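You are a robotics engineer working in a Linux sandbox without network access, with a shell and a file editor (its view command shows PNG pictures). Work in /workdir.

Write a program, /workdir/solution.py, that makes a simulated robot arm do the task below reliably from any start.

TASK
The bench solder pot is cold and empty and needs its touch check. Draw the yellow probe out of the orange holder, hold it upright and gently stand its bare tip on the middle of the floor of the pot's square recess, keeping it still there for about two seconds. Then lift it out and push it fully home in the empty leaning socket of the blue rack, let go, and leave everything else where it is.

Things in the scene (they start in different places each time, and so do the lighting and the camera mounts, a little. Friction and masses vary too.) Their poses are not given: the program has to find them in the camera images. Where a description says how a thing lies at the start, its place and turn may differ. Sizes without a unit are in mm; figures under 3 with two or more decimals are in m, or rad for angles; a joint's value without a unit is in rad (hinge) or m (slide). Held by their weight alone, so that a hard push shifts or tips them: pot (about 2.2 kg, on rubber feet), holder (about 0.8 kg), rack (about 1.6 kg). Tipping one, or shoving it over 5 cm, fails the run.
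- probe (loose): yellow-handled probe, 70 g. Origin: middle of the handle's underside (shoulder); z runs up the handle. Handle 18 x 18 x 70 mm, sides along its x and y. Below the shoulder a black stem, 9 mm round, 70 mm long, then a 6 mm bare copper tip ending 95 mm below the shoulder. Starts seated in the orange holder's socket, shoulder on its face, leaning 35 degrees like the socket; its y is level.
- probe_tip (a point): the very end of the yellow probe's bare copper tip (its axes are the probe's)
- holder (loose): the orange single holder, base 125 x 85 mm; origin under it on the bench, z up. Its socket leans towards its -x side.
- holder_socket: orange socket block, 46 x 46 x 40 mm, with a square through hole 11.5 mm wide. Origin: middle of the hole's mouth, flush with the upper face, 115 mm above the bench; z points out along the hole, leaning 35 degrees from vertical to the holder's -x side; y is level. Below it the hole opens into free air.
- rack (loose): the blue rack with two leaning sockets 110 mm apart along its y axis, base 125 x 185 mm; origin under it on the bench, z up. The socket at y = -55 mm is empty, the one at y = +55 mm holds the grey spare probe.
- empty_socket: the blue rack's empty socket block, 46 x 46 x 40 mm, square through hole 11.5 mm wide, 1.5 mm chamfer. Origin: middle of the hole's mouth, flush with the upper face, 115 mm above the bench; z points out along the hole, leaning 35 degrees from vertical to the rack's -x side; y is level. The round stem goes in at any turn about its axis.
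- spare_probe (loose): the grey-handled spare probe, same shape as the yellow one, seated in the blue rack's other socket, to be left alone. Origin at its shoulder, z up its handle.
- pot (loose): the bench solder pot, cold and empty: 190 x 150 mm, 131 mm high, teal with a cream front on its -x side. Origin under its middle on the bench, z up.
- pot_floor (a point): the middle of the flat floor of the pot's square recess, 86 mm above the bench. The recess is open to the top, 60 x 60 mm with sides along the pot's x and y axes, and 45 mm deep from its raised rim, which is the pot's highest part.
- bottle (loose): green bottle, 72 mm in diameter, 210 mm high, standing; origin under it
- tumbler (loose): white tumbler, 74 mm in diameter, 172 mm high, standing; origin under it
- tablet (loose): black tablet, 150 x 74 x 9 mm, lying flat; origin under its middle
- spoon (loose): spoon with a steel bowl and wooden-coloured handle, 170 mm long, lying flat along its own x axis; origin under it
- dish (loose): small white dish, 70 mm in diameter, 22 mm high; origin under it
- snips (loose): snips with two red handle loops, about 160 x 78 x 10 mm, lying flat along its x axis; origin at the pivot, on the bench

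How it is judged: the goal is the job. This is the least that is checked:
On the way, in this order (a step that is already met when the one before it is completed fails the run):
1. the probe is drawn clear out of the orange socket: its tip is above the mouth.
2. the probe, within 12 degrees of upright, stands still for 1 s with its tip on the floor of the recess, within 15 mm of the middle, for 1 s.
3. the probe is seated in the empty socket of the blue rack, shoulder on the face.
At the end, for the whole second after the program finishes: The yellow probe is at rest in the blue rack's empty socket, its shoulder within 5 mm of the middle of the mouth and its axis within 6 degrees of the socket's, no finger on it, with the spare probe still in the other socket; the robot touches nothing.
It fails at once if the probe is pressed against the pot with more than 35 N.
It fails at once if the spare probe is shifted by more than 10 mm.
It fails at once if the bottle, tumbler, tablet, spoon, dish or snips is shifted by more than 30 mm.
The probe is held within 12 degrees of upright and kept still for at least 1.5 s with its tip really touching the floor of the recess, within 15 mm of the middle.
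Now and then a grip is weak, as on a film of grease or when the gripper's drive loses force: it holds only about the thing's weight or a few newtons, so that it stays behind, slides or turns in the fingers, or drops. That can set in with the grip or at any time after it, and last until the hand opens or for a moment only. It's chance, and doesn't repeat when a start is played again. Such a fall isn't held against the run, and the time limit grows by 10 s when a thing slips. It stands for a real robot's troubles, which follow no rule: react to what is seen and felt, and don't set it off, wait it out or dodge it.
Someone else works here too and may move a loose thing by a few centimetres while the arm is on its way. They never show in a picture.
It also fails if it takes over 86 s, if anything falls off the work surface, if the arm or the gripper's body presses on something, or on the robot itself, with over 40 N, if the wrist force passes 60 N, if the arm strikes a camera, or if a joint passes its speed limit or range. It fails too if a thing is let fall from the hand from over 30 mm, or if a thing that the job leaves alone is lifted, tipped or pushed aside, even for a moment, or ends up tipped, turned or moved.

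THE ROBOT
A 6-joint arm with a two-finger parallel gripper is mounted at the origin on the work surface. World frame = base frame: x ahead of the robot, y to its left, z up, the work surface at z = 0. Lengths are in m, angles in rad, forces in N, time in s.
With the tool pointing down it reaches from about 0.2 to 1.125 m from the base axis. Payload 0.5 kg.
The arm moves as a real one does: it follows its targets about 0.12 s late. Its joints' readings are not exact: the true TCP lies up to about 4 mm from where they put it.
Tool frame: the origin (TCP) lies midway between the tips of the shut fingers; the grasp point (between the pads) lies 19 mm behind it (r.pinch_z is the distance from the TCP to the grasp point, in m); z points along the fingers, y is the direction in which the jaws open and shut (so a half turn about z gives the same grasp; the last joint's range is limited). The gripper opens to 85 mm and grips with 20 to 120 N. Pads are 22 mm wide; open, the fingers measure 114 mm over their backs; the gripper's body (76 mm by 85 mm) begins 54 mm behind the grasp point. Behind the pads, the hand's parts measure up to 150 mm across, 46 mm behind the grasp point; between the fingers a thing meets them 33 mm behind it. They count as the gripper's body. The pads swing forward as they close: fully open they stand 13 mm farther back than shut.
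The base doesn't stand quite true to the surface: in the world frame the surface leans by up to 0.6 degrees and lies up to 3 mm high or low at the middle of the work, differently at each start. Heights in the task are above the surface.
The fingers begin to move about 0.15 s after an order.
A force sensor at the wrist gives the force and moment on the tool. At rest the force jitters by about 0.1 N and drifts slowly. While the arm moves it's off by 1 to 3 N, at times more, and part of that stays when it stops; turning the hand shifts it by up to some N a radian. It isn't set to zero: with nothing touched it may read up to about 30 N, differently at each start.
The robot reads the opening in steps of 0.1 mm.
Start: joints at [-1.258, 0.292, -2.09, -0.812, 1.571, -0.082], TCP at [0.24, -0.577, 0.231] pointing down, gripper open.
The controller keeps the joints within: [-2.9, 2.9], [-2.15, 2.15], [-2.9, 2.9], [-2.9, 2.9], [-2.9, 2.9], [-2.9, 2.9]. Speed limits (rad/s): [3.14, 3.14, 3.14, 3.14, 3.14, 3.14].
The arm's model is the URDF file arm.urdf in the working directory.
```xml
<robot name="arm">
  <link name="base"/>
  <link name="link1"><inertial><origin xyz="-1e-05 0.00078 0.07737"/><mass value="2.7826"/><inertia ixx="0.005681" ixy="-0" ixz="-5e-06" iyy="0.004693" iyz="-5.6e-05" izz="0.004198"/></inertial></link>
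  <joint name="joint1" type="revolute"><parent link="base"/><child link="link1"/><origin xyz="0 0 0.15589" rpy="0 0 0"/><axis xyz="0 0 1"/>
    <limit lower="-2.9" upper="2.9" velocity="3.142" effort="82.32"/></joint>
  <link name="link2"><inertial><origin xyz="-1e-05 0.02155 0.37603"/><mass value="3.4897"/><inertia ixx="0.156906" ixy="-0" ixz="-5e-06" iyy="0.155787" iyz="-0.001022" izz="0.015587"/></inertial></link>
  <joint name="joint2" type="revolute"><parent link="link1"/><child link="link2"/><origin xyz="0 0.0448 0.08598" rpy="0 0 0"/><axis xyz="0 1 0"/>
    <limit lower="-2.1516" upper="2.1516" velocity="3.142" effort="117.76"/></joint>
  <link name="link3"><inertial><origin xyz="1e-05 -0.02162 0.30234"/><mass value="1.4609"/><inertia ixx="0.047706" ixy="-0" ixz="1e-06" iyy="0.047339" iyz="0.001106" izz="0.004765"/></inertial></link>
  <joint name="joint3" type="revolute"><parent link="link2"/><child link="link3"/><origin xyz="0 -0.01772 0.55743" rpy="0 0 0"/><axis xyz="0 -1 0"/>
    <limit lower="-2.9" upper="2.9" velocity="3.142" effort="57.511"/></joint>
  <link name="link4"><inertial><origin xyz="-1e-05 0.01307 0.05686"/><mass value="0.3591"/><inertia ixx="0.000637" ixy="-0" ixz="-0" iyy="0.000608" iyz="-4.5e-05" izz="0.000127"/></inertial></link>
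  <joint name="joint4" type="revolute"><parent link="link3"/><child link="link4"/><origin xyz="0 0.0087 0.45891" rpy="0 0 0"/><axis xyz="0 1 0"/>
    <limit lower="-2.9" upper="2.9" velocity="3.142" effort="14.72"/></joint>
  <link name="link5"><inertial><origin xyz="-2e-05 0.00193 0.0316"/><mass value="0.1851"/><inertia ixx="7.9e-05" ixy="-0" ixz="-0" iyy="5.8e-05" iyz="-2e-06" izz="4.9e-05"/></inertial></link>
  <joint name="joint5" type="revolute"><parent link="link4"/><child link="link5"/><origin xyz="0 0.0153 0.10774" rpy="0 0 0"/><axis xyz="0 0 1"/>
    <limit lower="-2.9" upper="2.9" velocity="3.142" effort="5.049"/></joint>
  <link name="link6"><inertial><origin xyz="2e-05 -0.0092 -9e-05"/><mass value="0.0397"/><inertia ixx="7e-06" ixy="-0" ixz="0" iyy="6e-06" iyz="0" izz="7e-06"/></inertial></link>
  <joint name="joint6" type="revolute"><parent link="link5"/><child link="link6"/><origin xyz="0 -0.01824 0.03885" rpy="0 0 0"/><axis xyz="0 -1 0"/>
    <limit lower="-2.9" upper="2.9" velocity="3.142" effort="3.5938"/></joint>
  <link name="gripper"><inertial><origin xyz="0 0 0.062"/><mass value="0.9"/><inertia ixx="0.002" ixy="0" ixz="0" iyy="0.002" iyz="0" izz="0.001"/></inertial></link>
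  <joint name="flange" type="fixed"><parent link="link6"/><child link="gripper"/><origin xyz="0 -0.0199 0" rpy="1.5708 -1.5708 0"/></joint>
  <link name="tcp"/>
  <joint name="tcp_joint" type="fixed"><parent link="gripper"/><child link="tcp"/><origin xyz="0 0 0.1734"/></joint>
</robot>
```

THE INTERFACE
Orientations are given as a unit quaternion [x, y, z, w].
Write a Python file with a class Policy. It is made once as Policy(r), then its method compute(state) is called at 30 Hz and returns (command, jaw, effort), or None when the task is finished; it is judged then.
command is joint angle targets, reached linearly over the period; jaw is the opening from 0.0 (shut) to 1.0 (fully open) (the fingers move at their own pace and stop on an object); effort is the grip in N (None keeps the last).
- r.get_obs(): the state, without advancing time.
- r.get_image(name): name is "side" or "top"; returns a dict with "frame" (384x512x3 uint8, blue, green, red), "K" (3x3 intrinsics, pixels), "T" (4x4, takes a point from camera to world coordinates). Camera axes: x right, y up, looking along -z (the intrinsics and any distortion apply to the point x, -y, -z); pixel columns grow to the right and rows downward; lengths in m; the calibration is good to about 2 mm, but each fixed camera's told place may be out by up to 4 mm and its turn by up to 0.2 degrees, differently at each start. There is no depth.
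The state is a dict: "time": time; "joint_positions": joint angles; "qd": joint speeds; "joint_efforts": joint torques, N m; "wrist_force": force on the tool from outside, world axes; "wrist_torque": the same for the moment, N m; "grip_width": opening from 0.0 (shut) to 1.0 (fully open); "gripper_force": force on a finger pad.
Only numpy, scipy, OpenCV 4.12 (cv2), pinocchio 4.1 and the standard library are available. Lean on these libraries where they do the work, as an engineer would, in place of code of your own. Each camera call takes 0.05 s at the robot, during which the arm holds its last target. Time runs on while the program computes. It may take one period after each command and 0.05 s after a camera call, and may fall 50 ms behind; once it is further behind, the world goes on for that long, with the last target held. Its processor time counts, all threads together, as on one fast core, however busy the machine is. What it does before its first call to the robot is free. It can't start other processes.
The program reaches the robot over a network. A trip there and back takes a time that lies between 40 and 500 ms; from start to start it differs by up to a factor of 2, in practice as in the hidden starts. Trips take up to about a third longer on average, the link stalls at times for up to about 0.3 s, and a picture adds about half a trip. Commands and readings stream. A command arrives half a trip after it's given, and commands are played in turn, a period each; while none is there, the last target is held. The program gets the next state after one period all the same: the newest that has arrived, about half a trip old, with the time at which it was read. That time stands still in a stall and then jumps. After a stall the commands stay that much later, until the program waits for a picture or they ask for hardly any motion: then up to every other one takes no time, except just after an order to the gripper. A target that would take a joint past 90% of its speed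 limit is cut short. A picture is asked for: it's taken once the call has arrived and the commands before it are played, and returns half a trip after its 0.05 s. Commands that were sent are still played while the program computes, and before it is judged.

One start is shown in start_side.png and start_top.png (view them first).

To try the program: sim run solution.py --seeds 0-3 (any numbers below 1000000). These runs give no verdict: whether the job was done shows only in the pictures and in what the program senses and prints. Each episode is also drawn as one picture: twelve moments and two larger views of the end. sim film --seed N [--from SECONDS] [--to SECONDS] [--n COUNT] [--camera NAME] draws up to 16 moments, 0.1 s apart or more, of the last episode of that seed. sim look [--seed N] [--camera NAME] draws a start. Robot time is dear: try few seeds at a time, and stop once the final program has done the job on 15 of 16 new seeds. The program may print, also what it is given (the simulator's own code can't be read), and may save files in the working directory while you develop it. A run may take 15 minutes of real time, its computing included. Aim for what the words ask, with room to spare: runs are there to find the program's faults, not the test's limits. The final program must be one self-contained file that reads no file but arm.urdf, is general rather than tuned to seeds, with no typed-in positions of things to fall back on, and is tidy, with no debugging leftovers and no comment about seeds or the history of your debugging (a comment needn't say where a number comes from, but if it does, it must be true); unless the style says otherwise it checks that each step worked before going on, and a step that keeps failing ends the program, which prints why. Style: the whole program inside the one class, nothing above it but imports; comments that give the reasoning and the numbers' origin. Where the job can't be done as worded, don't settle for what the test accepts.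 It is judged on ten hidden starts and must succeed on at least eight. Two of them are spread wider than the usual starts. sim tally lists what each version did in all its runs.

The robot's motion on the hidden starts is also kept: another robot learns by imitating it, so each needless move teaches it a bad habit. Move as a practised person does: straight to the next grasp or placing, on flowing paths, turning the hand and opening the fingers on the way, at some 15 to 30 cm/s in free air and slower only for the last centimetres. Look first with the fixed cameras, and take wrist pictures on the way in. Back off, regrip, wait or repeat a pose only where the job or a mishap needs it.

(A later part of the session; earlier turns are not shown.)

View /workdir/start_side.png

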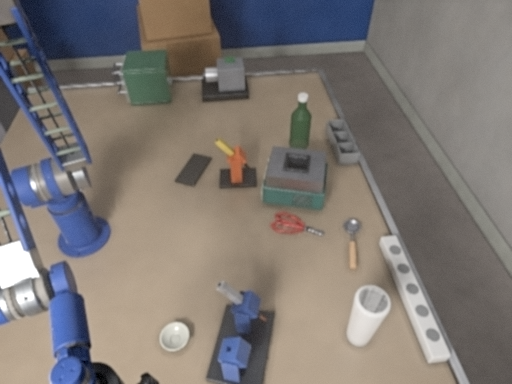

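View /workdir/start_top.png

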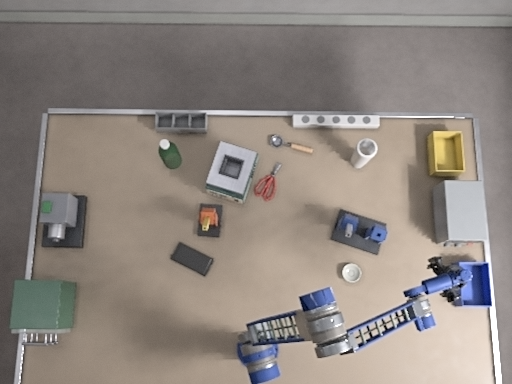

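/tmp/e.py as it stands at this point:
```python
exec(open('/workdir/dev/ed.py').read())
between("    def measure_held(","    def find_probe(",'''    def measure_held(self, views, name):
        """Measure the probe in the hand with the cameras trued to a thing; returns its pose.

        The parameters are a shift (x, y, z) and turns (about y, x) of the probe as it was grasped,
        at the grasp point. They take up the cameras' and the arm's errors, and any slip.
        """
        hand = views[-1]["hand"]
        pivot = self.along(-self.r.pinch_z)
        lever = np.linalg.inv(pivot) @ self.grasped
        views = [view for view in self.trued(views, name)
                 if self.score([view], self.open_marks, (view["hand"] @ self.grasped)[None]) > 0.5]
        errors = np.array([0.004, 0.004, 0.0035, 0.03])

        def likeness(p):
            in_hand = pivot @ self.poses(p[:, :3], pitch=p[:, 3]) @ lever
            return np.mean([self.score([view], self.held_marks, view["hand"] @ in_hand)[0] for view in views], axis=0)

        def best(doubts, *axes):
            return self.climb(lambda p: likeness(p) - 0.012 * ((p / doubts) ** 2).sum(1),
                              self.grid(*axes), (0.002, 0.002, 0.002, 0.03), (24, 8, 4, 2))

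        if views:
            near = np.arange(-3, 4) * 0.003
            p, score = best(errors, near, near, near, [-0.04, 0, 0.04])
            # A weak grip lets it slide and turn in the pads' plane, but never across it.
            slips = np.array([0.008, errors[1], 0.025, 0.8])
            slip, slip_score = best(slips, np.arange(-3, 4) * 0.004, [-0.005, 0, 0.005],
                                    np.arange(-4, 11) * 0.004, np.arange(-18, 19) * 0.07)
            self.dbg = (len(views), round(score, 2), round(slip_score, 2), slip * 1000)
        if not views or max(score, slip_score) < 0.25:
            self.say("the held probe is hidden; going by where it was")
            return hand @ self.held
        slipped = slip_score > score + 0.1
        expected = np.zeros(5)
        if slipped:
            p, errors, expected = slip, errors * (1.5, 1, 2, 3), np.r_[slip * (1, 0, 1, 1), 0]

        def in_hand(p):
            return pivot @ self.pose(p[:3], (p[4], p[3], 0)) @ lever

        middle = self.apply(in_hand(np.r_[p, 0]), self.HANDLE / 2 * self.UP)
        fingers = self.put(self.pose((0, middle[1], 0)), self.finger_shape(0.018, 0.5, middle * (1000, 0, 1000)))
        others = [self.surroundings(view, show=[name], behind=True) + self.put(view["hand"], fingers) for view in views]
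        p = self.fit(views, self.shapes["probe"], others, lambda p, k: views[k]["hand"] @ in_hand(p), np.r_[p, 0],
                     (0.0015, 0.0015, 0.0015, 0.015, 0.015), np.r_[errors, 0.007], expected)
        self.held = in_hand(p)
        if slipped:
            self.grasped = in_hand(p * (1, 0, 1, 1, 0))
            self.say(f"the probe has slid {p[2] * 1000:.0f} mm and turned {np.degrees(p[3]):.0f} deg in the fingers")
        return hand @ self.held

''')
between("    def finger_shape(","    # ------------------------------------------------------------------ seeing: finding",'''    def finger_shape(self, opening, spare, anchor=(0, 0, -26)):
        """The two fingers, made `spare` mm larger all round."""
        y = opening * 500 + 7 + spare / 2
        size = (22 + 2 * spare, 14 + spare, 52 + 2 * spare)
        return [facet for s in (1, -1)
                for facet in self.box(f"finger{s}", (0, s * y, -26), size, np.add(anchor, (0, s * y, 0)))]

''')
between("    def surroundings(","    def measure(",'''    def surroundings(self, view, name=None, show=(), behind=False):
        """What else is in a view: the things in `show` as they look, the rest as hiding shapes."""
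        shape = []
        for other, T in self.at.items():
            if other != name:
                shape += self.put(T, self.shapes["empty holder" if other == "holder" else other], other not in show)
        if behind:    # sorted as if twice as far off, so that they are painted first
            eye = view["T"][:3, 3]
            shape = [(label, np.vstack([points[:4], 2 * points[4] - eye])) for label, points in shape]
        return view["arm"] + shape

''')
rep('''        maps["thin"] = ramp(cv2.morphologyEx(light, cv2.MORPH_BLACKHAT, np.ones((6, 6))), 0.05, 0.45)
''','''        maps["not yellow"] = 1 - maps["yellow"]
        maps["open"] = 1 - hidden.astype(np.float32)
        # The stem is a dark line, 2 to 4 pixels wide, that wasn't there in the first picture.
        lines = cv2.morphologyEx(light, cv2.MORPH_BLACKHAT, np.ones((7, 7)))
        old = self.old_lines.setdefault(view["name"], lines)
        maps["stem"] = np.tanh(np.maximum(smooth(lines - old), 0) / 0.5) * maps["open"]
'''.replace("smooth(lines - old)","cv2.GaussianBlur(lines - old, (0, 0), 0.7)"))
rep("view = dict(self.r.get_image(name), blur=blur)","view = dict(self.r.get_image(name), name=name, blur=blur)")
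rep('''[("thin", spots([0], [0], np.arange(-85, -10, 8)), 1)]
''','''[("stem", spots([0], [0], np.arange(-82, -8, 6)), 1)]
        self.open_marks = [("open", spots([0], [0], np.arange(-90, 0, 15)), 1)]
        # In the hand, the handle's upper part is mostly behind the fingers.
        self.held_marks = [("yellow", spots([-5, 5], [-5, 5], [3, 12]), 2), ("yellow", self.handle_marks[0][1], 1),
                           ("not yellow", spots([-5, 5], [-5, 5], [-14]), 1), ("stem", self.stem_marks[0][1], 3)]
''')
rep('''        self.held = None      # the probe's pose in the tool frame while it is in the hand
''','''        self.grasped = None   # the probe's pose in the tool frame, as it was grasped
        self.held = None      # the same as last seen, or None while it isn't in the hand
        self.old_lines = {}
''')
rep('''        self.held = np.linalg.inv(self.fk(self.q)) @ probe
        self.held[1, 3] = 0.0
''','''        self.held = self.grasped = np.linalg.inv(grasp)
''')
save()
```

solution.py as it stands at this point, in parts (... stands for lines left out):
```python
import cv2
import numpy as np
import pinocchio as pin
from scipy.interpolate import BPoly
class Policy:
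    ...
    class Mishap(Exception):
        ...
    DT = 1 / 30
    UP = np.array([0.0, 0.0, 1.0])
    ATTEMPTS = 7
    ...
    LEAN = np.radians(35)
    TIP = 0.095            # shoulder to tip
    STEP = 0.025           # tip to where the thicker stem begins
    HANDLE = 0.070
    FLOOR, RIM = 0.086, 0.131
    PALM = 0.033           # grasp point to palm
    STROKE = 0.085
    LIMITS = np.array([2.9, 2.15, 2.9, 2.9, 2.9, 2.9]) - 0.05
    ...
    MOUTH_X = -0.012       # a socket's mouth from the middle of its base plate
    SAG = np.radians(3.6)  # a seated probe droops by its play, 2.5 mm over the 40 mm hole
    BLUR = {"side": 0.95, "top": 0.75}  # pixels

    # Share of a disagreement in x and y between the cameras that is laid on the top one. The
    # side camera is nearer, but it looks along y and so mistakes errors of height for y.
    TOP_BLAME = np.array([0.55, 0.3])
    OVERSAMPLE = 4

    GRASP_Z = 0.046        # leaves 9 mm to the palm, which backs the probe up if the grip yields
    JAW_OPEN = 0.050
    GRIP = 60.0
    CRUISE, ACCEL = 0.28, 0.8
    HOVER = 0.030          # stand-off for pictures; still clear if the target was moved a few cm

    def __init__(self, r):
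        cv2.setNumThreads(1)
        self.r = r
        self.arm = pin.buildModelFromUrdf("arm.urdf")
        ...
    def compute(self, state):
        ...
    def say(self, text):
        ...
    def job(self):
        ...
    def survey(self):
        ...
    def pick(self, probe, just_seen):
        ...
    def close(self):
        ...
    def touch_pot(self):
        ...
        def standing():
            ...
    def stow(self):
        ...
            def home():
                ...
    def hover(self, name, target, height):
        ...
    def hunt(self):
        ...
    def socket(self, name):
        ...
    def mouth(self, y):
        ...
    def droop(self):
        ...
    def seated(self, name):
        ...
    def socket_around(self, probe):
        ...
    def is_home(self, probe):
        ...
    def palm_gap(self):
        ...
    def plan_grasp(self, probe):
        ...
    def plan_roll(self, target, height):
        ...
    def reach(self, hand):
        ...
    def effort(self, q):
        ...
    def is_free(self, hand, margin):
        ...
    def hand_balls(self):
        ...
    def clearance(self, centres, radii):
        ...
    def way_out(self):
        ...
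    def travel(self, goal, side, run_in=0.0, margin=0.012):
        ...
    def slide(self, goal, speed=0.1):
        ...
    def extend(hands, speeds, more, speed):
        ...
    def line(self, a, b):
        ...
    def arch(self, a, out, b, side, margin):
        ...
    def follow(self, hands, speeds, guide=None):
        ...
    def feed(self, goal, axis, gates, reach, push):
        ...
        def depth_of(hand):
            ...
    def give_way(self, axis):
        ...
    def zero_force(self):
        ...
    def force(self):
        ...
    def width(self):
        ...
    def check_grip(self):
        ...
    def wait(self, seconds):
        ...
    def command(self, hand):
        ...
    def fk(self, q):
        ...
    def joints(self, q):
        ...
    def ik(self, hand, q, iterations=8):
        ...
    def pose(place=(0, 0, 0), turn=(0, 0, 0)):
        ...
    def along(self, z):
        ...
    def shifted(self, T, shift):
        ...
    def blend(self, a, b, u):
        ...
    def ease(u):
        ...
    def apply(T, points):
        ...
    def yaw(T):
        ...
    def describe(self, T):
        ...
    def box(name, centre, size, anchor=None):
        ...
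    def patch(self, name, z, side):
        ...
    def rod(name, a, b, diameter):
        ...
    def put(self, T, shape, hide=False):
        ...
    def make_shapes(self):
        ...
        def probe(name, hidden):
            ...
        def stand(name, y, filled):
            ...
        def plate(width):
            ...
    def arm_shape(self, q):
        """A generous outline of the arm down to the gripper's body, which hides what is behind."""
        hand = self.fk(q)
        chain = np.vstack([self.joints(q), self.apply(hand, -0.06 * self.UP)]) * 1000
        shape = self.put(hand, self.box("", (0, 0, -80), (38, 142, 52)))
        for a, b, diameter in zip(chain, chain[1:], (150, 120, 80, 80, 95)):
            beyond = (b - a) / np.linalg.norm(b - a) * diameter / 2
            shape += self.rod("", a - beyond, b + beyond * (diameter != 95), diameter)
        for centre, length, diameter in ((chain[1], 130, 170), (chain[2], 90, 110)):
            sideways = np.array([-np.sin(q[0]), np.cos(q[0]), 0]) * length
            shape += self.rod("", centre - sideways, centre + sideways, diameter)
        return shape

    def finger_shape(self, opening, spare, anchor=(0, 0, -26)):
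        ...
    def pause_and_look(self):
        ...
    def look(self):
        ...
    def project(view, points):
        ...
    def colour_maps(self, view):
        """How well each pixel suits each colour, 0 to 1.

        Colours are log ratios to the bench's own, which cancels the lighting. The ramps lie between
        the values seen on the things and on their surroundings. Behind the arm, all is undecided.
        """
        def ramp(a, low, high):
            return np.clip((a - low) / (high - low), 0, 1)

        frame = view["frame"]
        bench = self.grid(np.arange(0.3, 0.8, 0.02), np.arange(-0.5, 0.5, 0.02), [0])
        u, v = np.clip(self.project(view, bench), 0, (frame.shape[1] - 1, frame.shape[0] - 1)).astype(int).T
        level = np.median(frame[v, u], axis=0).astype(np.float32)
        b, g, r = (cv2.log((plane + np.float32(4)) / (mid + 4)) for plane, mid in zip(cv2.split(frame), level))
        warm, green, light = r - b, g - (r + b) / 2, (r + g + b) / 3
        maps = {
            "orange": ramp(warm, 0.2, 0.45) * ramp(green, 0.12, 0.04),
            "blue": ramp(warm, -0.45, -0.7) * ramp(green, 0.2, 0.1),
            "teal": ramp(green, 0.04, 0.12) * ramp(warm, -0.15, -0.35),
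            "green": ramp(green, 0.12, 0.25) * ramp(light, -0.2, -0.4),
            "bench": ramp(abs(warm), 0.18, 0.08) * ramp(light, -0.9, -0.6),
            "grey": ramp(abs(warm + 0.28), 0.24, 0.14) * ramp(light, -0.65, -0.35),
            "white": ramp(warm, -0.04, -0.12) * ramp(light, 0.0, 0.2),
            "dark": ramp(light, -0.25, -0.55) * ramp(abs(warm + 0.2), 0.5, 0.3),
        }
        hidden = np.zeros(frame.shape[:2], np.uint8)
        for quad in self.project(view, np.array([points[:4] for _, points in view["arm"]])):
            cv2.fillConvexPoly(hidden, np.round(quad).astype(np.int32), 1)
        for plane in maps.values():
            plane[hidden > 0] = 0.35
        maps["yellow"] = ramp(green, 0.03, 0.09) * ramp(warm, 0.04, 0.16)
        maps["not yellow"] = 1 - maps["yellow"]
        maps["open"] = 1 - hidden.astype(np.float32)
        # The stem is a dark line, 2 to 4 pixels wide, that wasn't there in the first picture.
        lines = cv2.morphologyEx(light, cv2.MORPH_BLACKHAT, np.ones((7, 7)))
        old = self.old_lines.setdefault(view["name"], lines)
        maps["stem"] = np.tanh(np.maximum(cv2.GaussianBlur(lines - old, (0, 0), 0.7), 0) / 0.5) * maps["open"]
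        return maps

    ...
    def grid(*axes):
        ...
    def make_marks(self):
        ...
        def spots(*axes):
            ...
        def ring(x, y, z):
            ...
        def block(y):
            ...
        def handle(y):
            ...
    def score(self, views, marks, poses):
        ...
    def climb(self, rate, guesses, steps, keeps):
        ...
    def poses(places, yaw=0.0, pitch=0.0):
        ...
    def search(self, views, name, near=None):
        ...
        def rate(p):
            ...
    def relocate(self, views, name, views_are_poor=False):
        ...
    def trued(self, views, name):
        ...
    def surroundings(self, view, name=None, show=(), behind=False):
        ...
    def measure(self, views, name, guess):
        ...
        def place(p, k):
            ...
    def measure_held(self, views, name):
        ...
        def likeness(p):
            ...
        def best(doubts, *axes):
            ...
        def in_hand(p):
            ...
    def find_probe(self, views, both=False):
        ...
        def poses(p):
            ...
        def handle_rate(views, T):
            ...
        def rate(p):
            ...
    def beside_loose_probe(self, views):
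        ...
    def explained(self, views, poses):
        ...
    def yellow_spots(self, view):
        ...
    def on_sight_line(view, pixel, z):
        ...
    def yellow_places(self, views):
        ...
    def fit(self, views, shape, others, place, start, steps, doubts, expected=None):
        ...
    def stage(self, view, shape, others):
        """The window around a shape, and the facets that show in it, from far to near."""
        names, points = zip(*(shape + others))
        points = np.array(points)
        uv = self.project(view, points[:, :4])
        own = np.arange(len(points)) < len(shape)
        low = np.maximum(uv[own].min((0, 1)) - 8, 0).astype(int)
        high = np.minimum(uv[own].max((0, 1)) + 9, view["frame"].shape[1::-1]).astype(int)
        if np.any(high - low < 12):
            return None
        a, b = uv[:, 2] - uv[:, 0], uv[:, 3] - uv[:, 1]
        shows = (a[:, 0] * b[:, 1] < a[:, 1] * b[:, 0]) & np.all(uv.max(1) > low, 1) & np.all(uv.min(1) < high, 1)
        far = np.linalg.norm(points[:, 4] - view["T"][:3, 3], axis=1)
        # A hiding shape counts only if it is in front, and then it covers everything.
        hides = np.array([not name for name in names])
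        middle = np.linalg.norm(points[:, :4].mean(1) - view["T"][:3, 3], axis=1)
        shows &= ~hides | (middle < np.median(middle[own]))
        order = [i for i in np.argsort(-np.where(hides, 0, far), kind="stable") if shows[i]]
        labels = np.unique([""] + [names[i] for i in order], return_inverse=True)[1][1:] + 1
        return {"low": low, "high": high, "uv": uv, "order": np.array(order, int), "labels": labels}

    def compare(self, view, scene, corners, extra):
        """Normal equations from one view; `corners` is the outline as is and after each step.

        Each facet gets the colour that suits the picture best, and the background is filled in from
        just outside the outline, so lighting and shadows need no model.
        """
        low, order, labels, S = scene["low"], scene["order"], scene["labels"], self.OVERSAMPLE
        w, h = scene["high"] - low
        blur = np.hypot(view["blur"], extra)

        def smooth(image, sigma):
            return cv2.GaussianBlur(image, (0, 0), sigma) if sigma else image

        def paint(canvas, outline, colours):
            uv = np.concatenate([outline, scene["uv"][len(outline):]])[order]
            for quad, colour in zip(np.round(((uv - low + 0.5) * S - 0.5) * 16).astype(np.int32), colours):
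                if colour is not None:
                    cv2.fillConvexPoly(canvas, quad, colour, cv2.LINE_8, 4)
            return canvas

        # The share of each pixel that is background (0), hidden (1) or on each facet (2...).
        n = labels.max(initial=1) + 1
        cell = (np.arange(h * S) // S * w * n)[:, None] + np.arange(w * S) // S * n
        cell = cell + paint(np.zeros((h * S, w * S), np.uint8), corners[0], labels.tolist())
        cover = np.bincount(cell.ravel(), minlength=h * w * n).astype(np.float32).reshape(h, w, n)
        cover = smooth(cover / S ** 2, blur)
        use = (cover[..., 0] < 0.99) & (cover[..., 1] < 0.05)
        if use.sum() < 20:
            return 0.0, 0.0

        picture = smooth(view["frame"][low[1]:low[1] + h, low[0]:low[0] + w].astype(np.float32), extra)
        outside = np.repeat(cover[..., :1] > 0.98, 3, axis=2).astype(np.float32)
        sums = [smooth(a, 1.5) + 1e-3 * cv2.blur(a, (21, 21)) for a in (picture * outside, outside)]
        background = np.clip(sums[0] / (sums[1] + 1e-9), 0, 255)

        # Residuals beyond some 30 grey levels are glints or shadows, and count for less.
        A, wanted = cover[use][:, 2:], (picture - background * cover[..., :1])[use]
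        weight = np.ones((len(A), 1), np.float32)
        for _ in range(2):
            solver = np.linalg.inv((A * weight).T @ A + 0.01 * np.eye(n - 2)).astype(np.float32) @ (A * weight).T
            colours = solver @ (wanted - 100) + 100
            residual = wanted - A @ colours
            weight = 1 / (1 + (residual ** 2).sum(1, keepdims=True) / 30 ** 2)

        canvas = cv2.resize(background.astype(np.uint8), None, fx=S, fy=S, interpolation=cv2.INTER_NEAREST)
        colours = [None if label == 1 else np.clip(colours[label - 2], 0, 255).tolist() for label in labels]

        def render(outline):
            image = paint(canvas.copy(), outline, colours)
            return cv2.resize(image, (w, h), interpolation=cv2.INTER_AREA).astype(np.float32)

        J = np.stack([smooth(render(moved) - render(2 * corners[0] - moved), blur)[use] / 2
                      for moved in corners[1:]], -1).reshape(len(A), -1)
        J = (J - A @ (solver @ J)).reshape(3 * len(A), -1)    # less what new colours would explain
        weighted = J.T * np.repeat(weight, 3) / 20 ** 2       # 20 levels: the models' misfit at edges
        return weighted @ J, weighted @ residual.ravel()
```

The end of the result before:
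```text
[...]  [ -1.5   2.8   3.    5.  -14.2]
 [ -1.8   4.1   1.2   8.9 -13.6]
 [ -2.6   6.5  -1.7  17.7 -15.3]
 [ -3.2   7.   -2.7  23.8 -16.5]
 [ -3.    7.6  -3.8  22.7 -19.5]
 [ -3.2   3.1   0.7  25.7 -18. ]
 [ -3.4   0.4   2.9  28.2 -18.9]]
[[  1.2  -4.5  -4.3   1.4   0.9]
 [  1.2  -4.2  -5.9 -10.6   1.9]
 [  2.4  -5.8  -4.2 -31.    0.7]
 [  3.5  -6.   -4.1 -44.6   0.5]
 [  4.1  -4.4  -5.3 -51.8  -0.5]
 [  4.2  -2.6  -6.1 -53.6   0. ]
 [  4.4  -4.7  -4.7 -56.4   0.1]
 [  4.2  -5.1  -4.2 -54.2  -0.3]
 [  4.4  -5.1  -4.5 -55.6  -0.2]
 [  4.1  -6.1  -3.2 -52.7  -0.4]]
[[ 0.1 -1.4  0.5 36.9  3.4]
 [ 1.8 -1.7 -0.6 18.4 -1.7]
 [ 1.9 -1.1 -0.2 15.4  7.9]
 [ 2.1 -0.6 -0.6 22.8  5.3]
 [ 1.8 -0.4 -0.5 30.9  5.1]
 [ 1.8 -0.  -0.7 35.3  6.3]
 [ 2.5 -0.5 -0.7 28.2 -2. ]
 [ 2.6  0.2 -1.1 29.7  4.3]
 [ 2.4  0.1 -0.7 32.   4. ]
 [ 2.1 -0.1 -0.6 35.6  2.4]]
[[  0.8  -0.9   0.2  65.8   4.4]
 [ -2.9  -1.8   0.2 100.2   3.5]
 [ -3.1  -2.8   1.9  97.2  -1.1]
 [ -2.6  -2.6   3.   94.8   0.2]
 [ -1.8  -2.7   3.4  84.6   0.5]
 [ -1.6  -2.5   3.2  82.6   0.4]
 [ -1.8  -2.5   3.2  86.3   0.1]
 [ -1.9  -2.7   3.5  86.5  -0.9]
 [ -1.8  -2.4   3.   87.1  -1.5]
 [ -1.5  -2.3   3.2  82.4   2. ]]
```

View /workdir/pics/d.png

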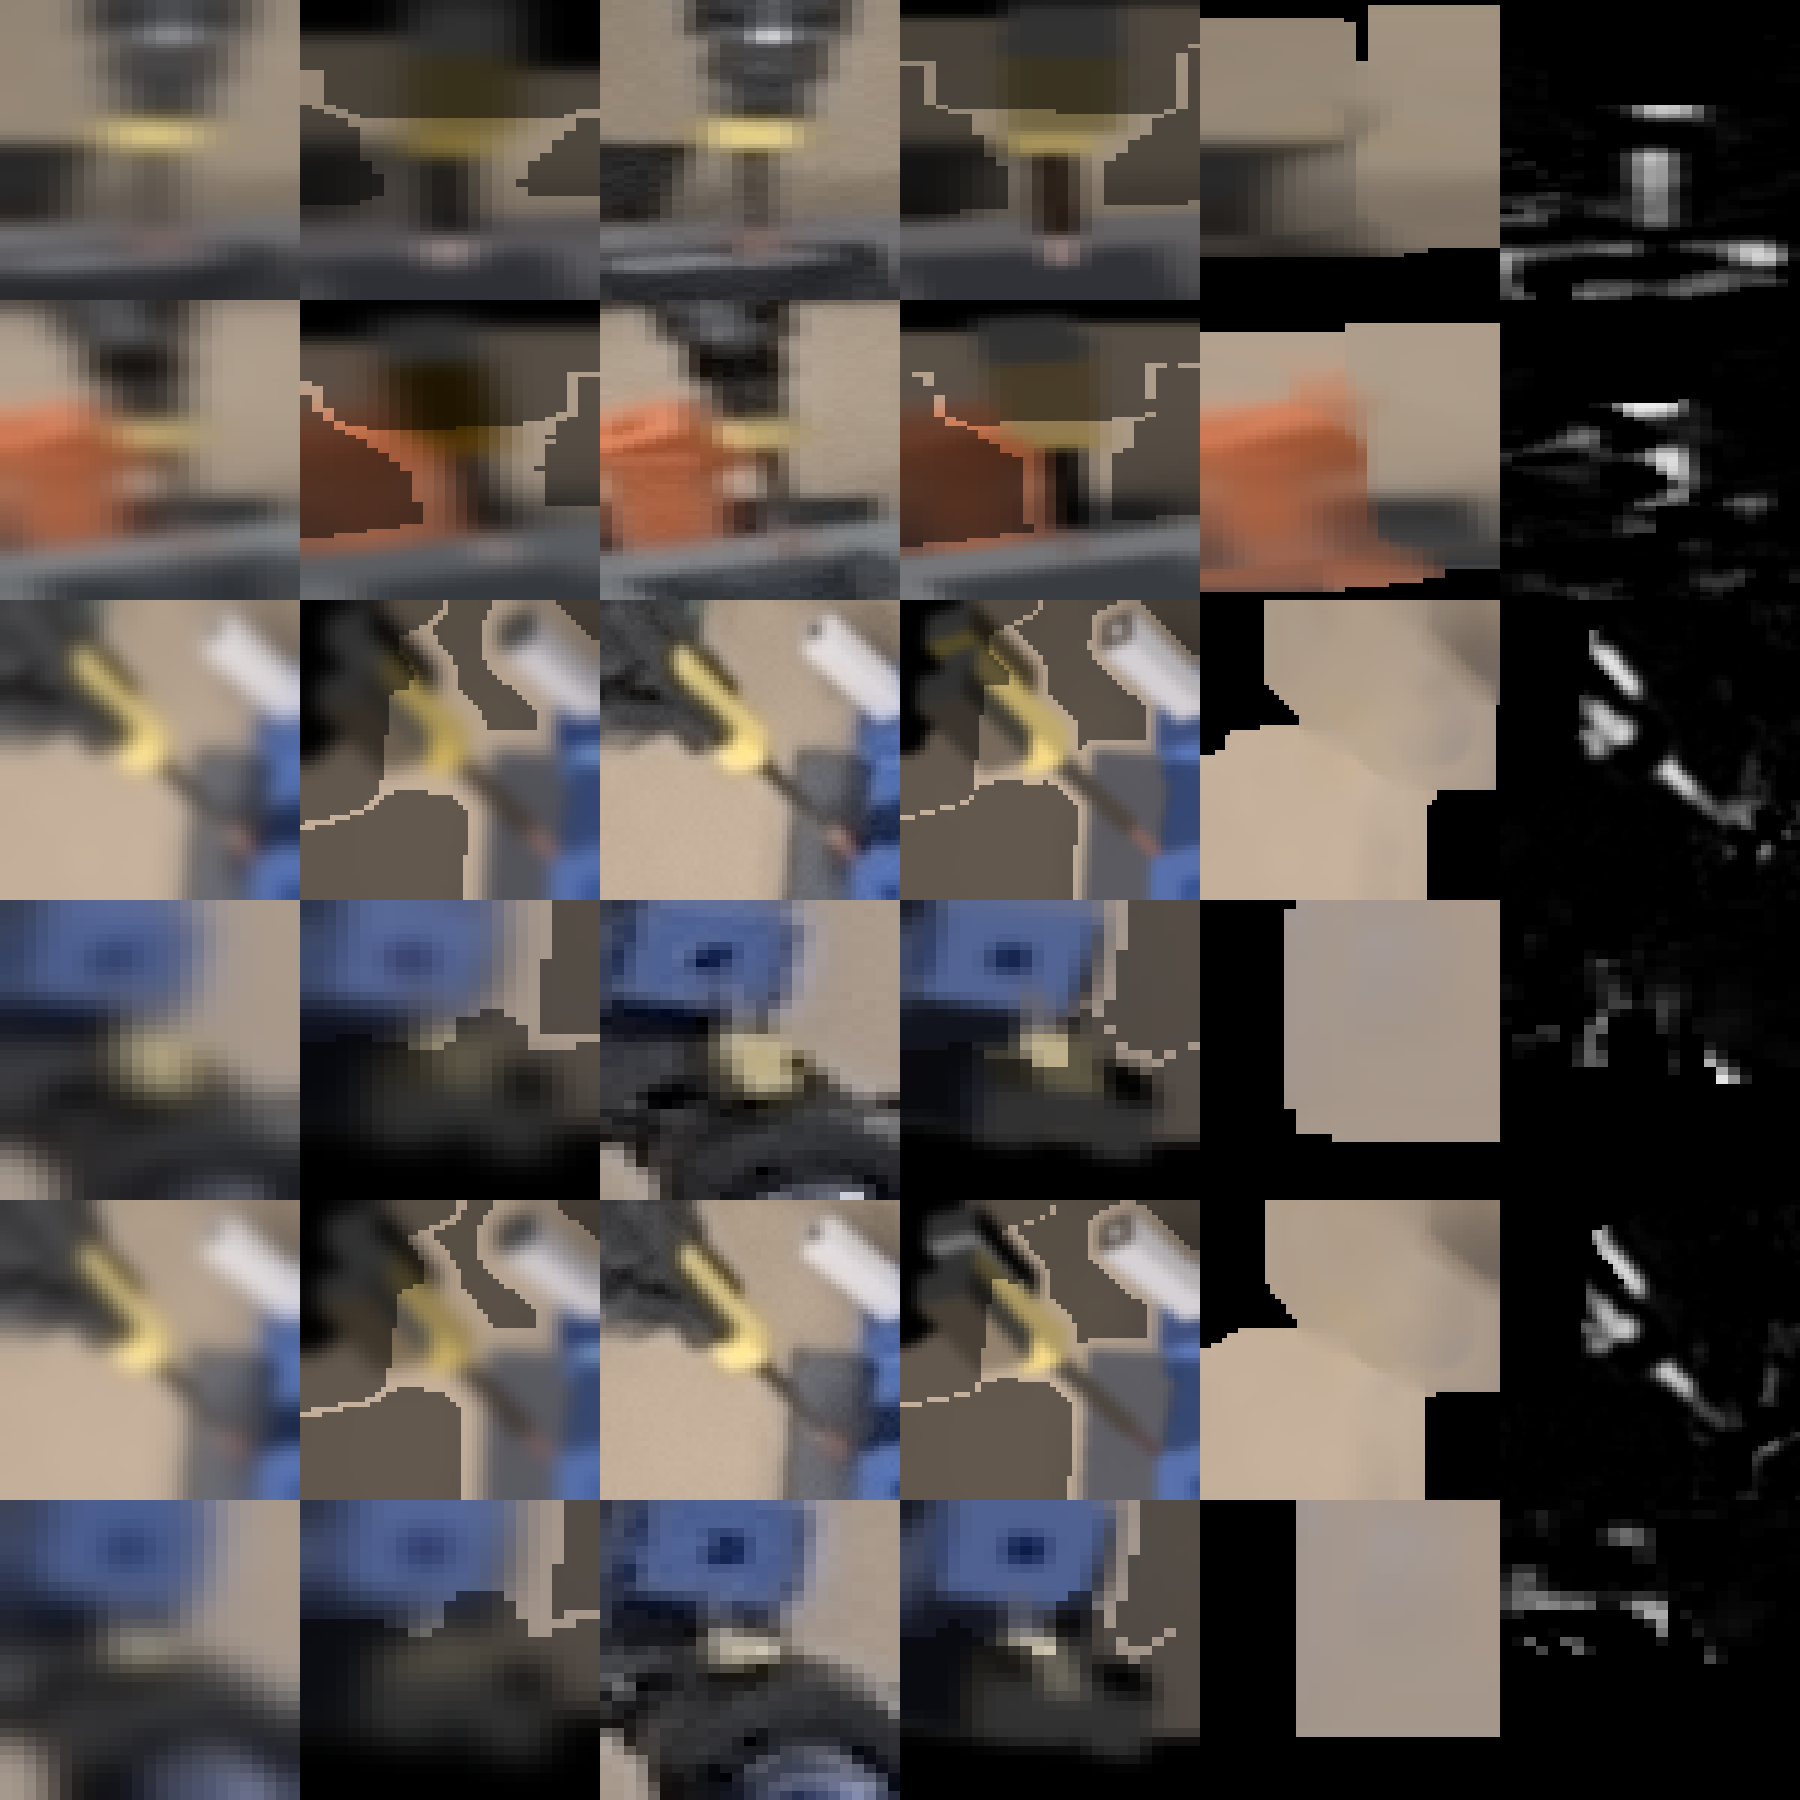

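```bash
cd /workdir; cat > /tmp/e.py <<'E'
exec(open('/workdir/dev/ed.py').read())
between("        J = np.stack([smooth(render","        J = (J - A @",'''        # Differences are taken along the outline's principal motions, each 0.6 pixels, so that a
        # parameter that moves nothing (along the line of sight) picks up no rounding noise.
        mix, sizes, motions = np.linalg.svd([(c - corners[0]).ravel() for c in corners[1:]], full_matrices=False)
        J = np.zeros((len(A), 3, len(mix)), np.float32)
        for share, size, motion in zip(mix.T, sizes, motions):
            peak = abs(motion).max()
            if size * peak > 0.04:
                nudge = motion.reshape(corners[0].shape) * 0.6 / peak
                change = smooth(render(corners[0] + nudge) - render(corners[0] - nudge), blur)[use]
                J += change[..., None] * (share * size * peak / 1.2)
        J = J.reshape(len(A), -1)
''')
between("        # Residuals beyond some","        canvas = cv2.resize",'''        # Colours are free, except that a thin part's is held near its known one, or it would fade
        # into the background instead of pulling the outline to where it really is.
        usual, firmness = np.full((n - 2, 3), 100, np.float32), np.full(n - 2, 0.01)
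        for label, name in enumerate(scene["names"]):
            if name in self.KNOWN_COLOURS:
                usual[label], firmness[label] = view["bench"] * self.KNOWN_COLOURS[name], self.FIRM
        A = cover[use][:, 2:]
        wanted = (picture - background * cover[..., :1])[use] - A @ usual
        weight = np.ones((len(A), 1), np.float32)
        for _ in range(2):
            solver = np.linalg.inv((A * weight).T @ A + np.diag(firmness)).astype(np.float32) @ (A * weight).T
            colours = solver @ wanted
            residual = wanted - A @ colours
            # Residuals beyond some 40 grey levels are glints or shadows, and count for less.
            weight = 1 / (1 + (residual ** 2).sum(1, keepdims=True) / self.ROB ** 2)
        colours += usual

''')
rep('''    OVERSAMPLE = 4
''','''    OVERSAMPLE = 4
    FIRM = 10
    ROB = 40
    # Blue, green and red as shares of the bench's, from fits.
    KNOWN_COLOURS = {"probestem": (0.4, 0.35, 0.32), "probetip": (0.65, 0.72, 1.0)}
''')
between("        labels = np.unique([\"\"]","    def compare(",'''        names, labels = np.unique([""] + [names[i] for i in order], return_inverse=True)
        return {"low": low, "high": high, "uv": uv, "order": np.array(order, int),
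                "labels": labels[1:] + 1, "names": names[1:]}

''')
rep("level = np.median(frame[v, u], axis=0).astype(np.float32)","level = view[\"bench\"] = np.median(frame[v, u], axis=0).astype(np.float32)")
rep('''        shape = self.put(hand, self.box("", (0, 0, -80), (38, 142, 52)))
''','''        shape = []
''')
rep("self.apply(hand, -0.06 * self.UP)]) * 1000","self.apply(hand, -0.073 * self.UP)]) * 1000")
rep("(150, 120, 80, 80, 95)","(150, 120, 80, 80, 84)"); rep("diameter != 95","diameter != 84")
between("    def finger_shape(","    # ------------------------------------------------------------------ seeing: finding",'''    def finger_shape(self, opening, spare, anchor=(0, 0, -26)):
        """The two fingers and their links, made `spare` mm larger all round."""
        y = opening * 500
        parts = [((0, y + 6, -22), (22, 12, 44)), ((0, y + 12, -48), (30, 20, 20)), ((0, 44, -76), (36, 50, 44))]
        return [facet for s in (1, -1) for i, (centre, size) in enumerate(parts)
                for facet in self.box(f"finger{s}{i}", np.multiply(centre, (1, s, 1)), np.add(size, 2 * spare),
                                      np.add(anchor, (0, s * (y + 6), 0)))]

''')
rep("self.finger_shape(0.018, 0.5,","self.finger_shape(0.018, 0,")
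rep("self.surroundings(view, show=[name], behind=True)","self.surroundings(view, show=self.split, behind=True)")
save()
E
python /tmp/e.py; export OMP_NUM_THREADS=1 OPENBLAS_NUM_THREADS=1; sed -i "s/tip(h),dbg,/tip(h),'%d %.2f %.2f'%dbg[:3],/" dev/held.py;  python dev/held.py 0
```

```text
logs/r1799215190933203.pkl
   10.0 pot z0.283 held [ 1.6 -5.3 22.4] [-0.7  0.1] tip [  2.8  -5.4 117.4] 1 0.59 0.61 0.05 [1.2 0.2 2.6 3.3 7.2 9.3]
   12.4 pot z0.208 held [ 1.5 -3.4 23.2] [-4.3 -0.1] tip [  8.6  -3.3 118. ] 1 0.46 0.48 0.05 [ 0.7  2.   0.9  8.3  6.  37.2]
   17.1 rack z0.231 held [ 0.3 -6.9 24.1] [-0.7 -0.5] tip [  1.5  -6.1 119.1] 2 0.64 0.65 0.11 [0.2 0.1 0.2 0.4 0.2 0.2]
logs/r1799215382018368.pkl
   9.9 pot z0.283 held [-3.4  1.1 26.8] [-0.9 -0.4] tip [ -1.8   1.7 121.8] 1 0.68 0.70 0.04 [2.3 4.1 1.2 0.3 0.2 5.3]
   11.1 pot z0.299 held [-2.4  2.1 28.2] [-0.8 -0.2] tip [ -1.    2.5 123.2] 1 0.68 0.71 0.04 [ 0.2  0.6  0.2  0.4  0.9 11.7]
   16.1 pot z0.209 held [-3.8  2.5 27.4] [ 1.1 -0.4] tip [ -5.7   3.2 122.4] 1 0.46 0.51 0.05 [1.  5.1 0.6 4.7 4.9 9. ]
   20.8 rack z0.253 held [-0.7 -0.8 26.5] [-1.2  0.6] tip [  1.4  -1.9 121.5] 2 0.72 0.72 0.09 [0.1 0.2 0.2 0.1 0.4 0.3]
logs/r1799215385387704.pkl
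   11.0 pot z0.283 held [ 2.2  0.9 26. ] [ 0.1 -0.2] tip [  2.    1.3 121. ] 1 0.62 0.64 0.04 [3.9 0.6 1.7 0.9 3.3 4.3]
   13.5 pot z0.209 held [ 0.5  2.  27.3] [-1.7 -0.3] tip [  3.3   2.4 122.2] 1 0.45 0.50 0.05 [ 3.2  6.4  0.7 18.5 17.5 17.4]
   17.8 rack z0.235 held [-0.1 -0.1 27.8] [-0.4  0.7] tip [  0.5  -1.2 122.8] 2 0.58 0.58 0.12 [ 0.7  0.4  0.6 10.   0.1  0.6]
logs/r1799215413787596.pkl
   14.9 pot z0.283 held [ 5.  -3.6 25.3] [0.5 0. ] tip [  4.2  -3.7 120.3] 1 0.67 0.69 0.04 [1.8 0.2 0.9 5.3 4.3 4. ]
   20.0 pot z0.213 held [ 5.8 -3.3 27.5] [-0.4  0.4] tip [  6.4  -4.  122.5] 1 0.40 0.47 0.05 [ 0.8  1.4 10.5 21.8  8.9  8.6]
   21.6 pot z0.298 held [ 4.  -2.8 25.6] [-2.5  0.1] tip [  8.2  -3.  120.5] 1 0.67 0.69 0.04 [4.8 0.7 1.3 0.6 4.9 0.6]
   22.9 pot z0.298 held [ 5.3 -2.7 27.7] [1.4 0.2] tip [  3.   -3.1 122.6] 1 0.62 0.65 0.05 [0.1 0.2 1.6 4.5 6.7 2.8]
   30.0 pot z0.212 held [ 7.2 -0.4 26.3] [-1.3 -0.3] tip [  9.4   0.  121.3] 1 0.38 0.42 0.04 [ 4.9  2.2  1.5 37.8 25.6 41.8]
   34.1 rack z0.252 held [ 2.1 -3.1 29.1] [-1.   0.8] tip [  3.8  -4.4 124.1] 2 0.51 0.54 0.11 [0.5 0.4 0.6 0.8 5.9 0.5]
   35.5 rack z0.259 held [ 1.4 -3.7 31.3] [-2.2  0.5] tip [  5.   -4.6 126.3] 2 0.59 0.61 0.11 [0.6 0.2 0.3 4.3 0.3 0.6]
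   36.8 rack z0.244 held [ 1.8 -2.8 29.8] [-1.   1.1] tip [  3.5  -4.7 124.7] 2 0.51 0.52 0.09 [ 0.3  1.1 11.   0.9 20.1  0.6]
   39.8 rack z0.238 held [ 4.1 -1.5 28. ] [-1.1  0.5] tip [  5.9  -2.4 122.9] 2 0.42 0.46 0.10 [ 0.4  1.2  0.4  7.7 12.1  9.4]
   41.4 rack z0.246 held [ 1.1 -2.6 31. ] [-0.8  0.1] tip [  2.4  -2.8 125.9] 2 0.61 0.65 0.10 [0.3 0.3 0.3 0.6 1.4 0.4]
   42.9 rack z0.242 held [ 2.  -2.4 30.3] [-0.6  0.5] tip [  3.   -3.2 125.3] 2 0.56 0.58 0.11 [0.3 0.1 0.2 0.5 0.3 6. ]
logs/r1799215435285713.pkl
   10.5 pot z0.283 held [-2.3 -2.2 26.6] [-0.4  0.2] tip [ -1.6  -2.5 121.6] 1 0.64 0.65 0.05 [1.  1.9 1.7 4.5 6.2 3.5]
   11.8 pot z0.293 held [-1.8  6.1 22.3] [-0.8 -1.2] tip [ -0.5   8.1 117.3] 1 0.63 0.65 0.05 [0.1 4.6 2.6 0.8 1.8 5.7]
   23.5 pot z0.210 held [-2.6  1.1 29.5] [-0.5  0.2] tip [ -1.7   0.8 124.5] 1 0.39 0.47 0.05 [ 8.8  7.7  4.5 31.  29.5 32.8]
```

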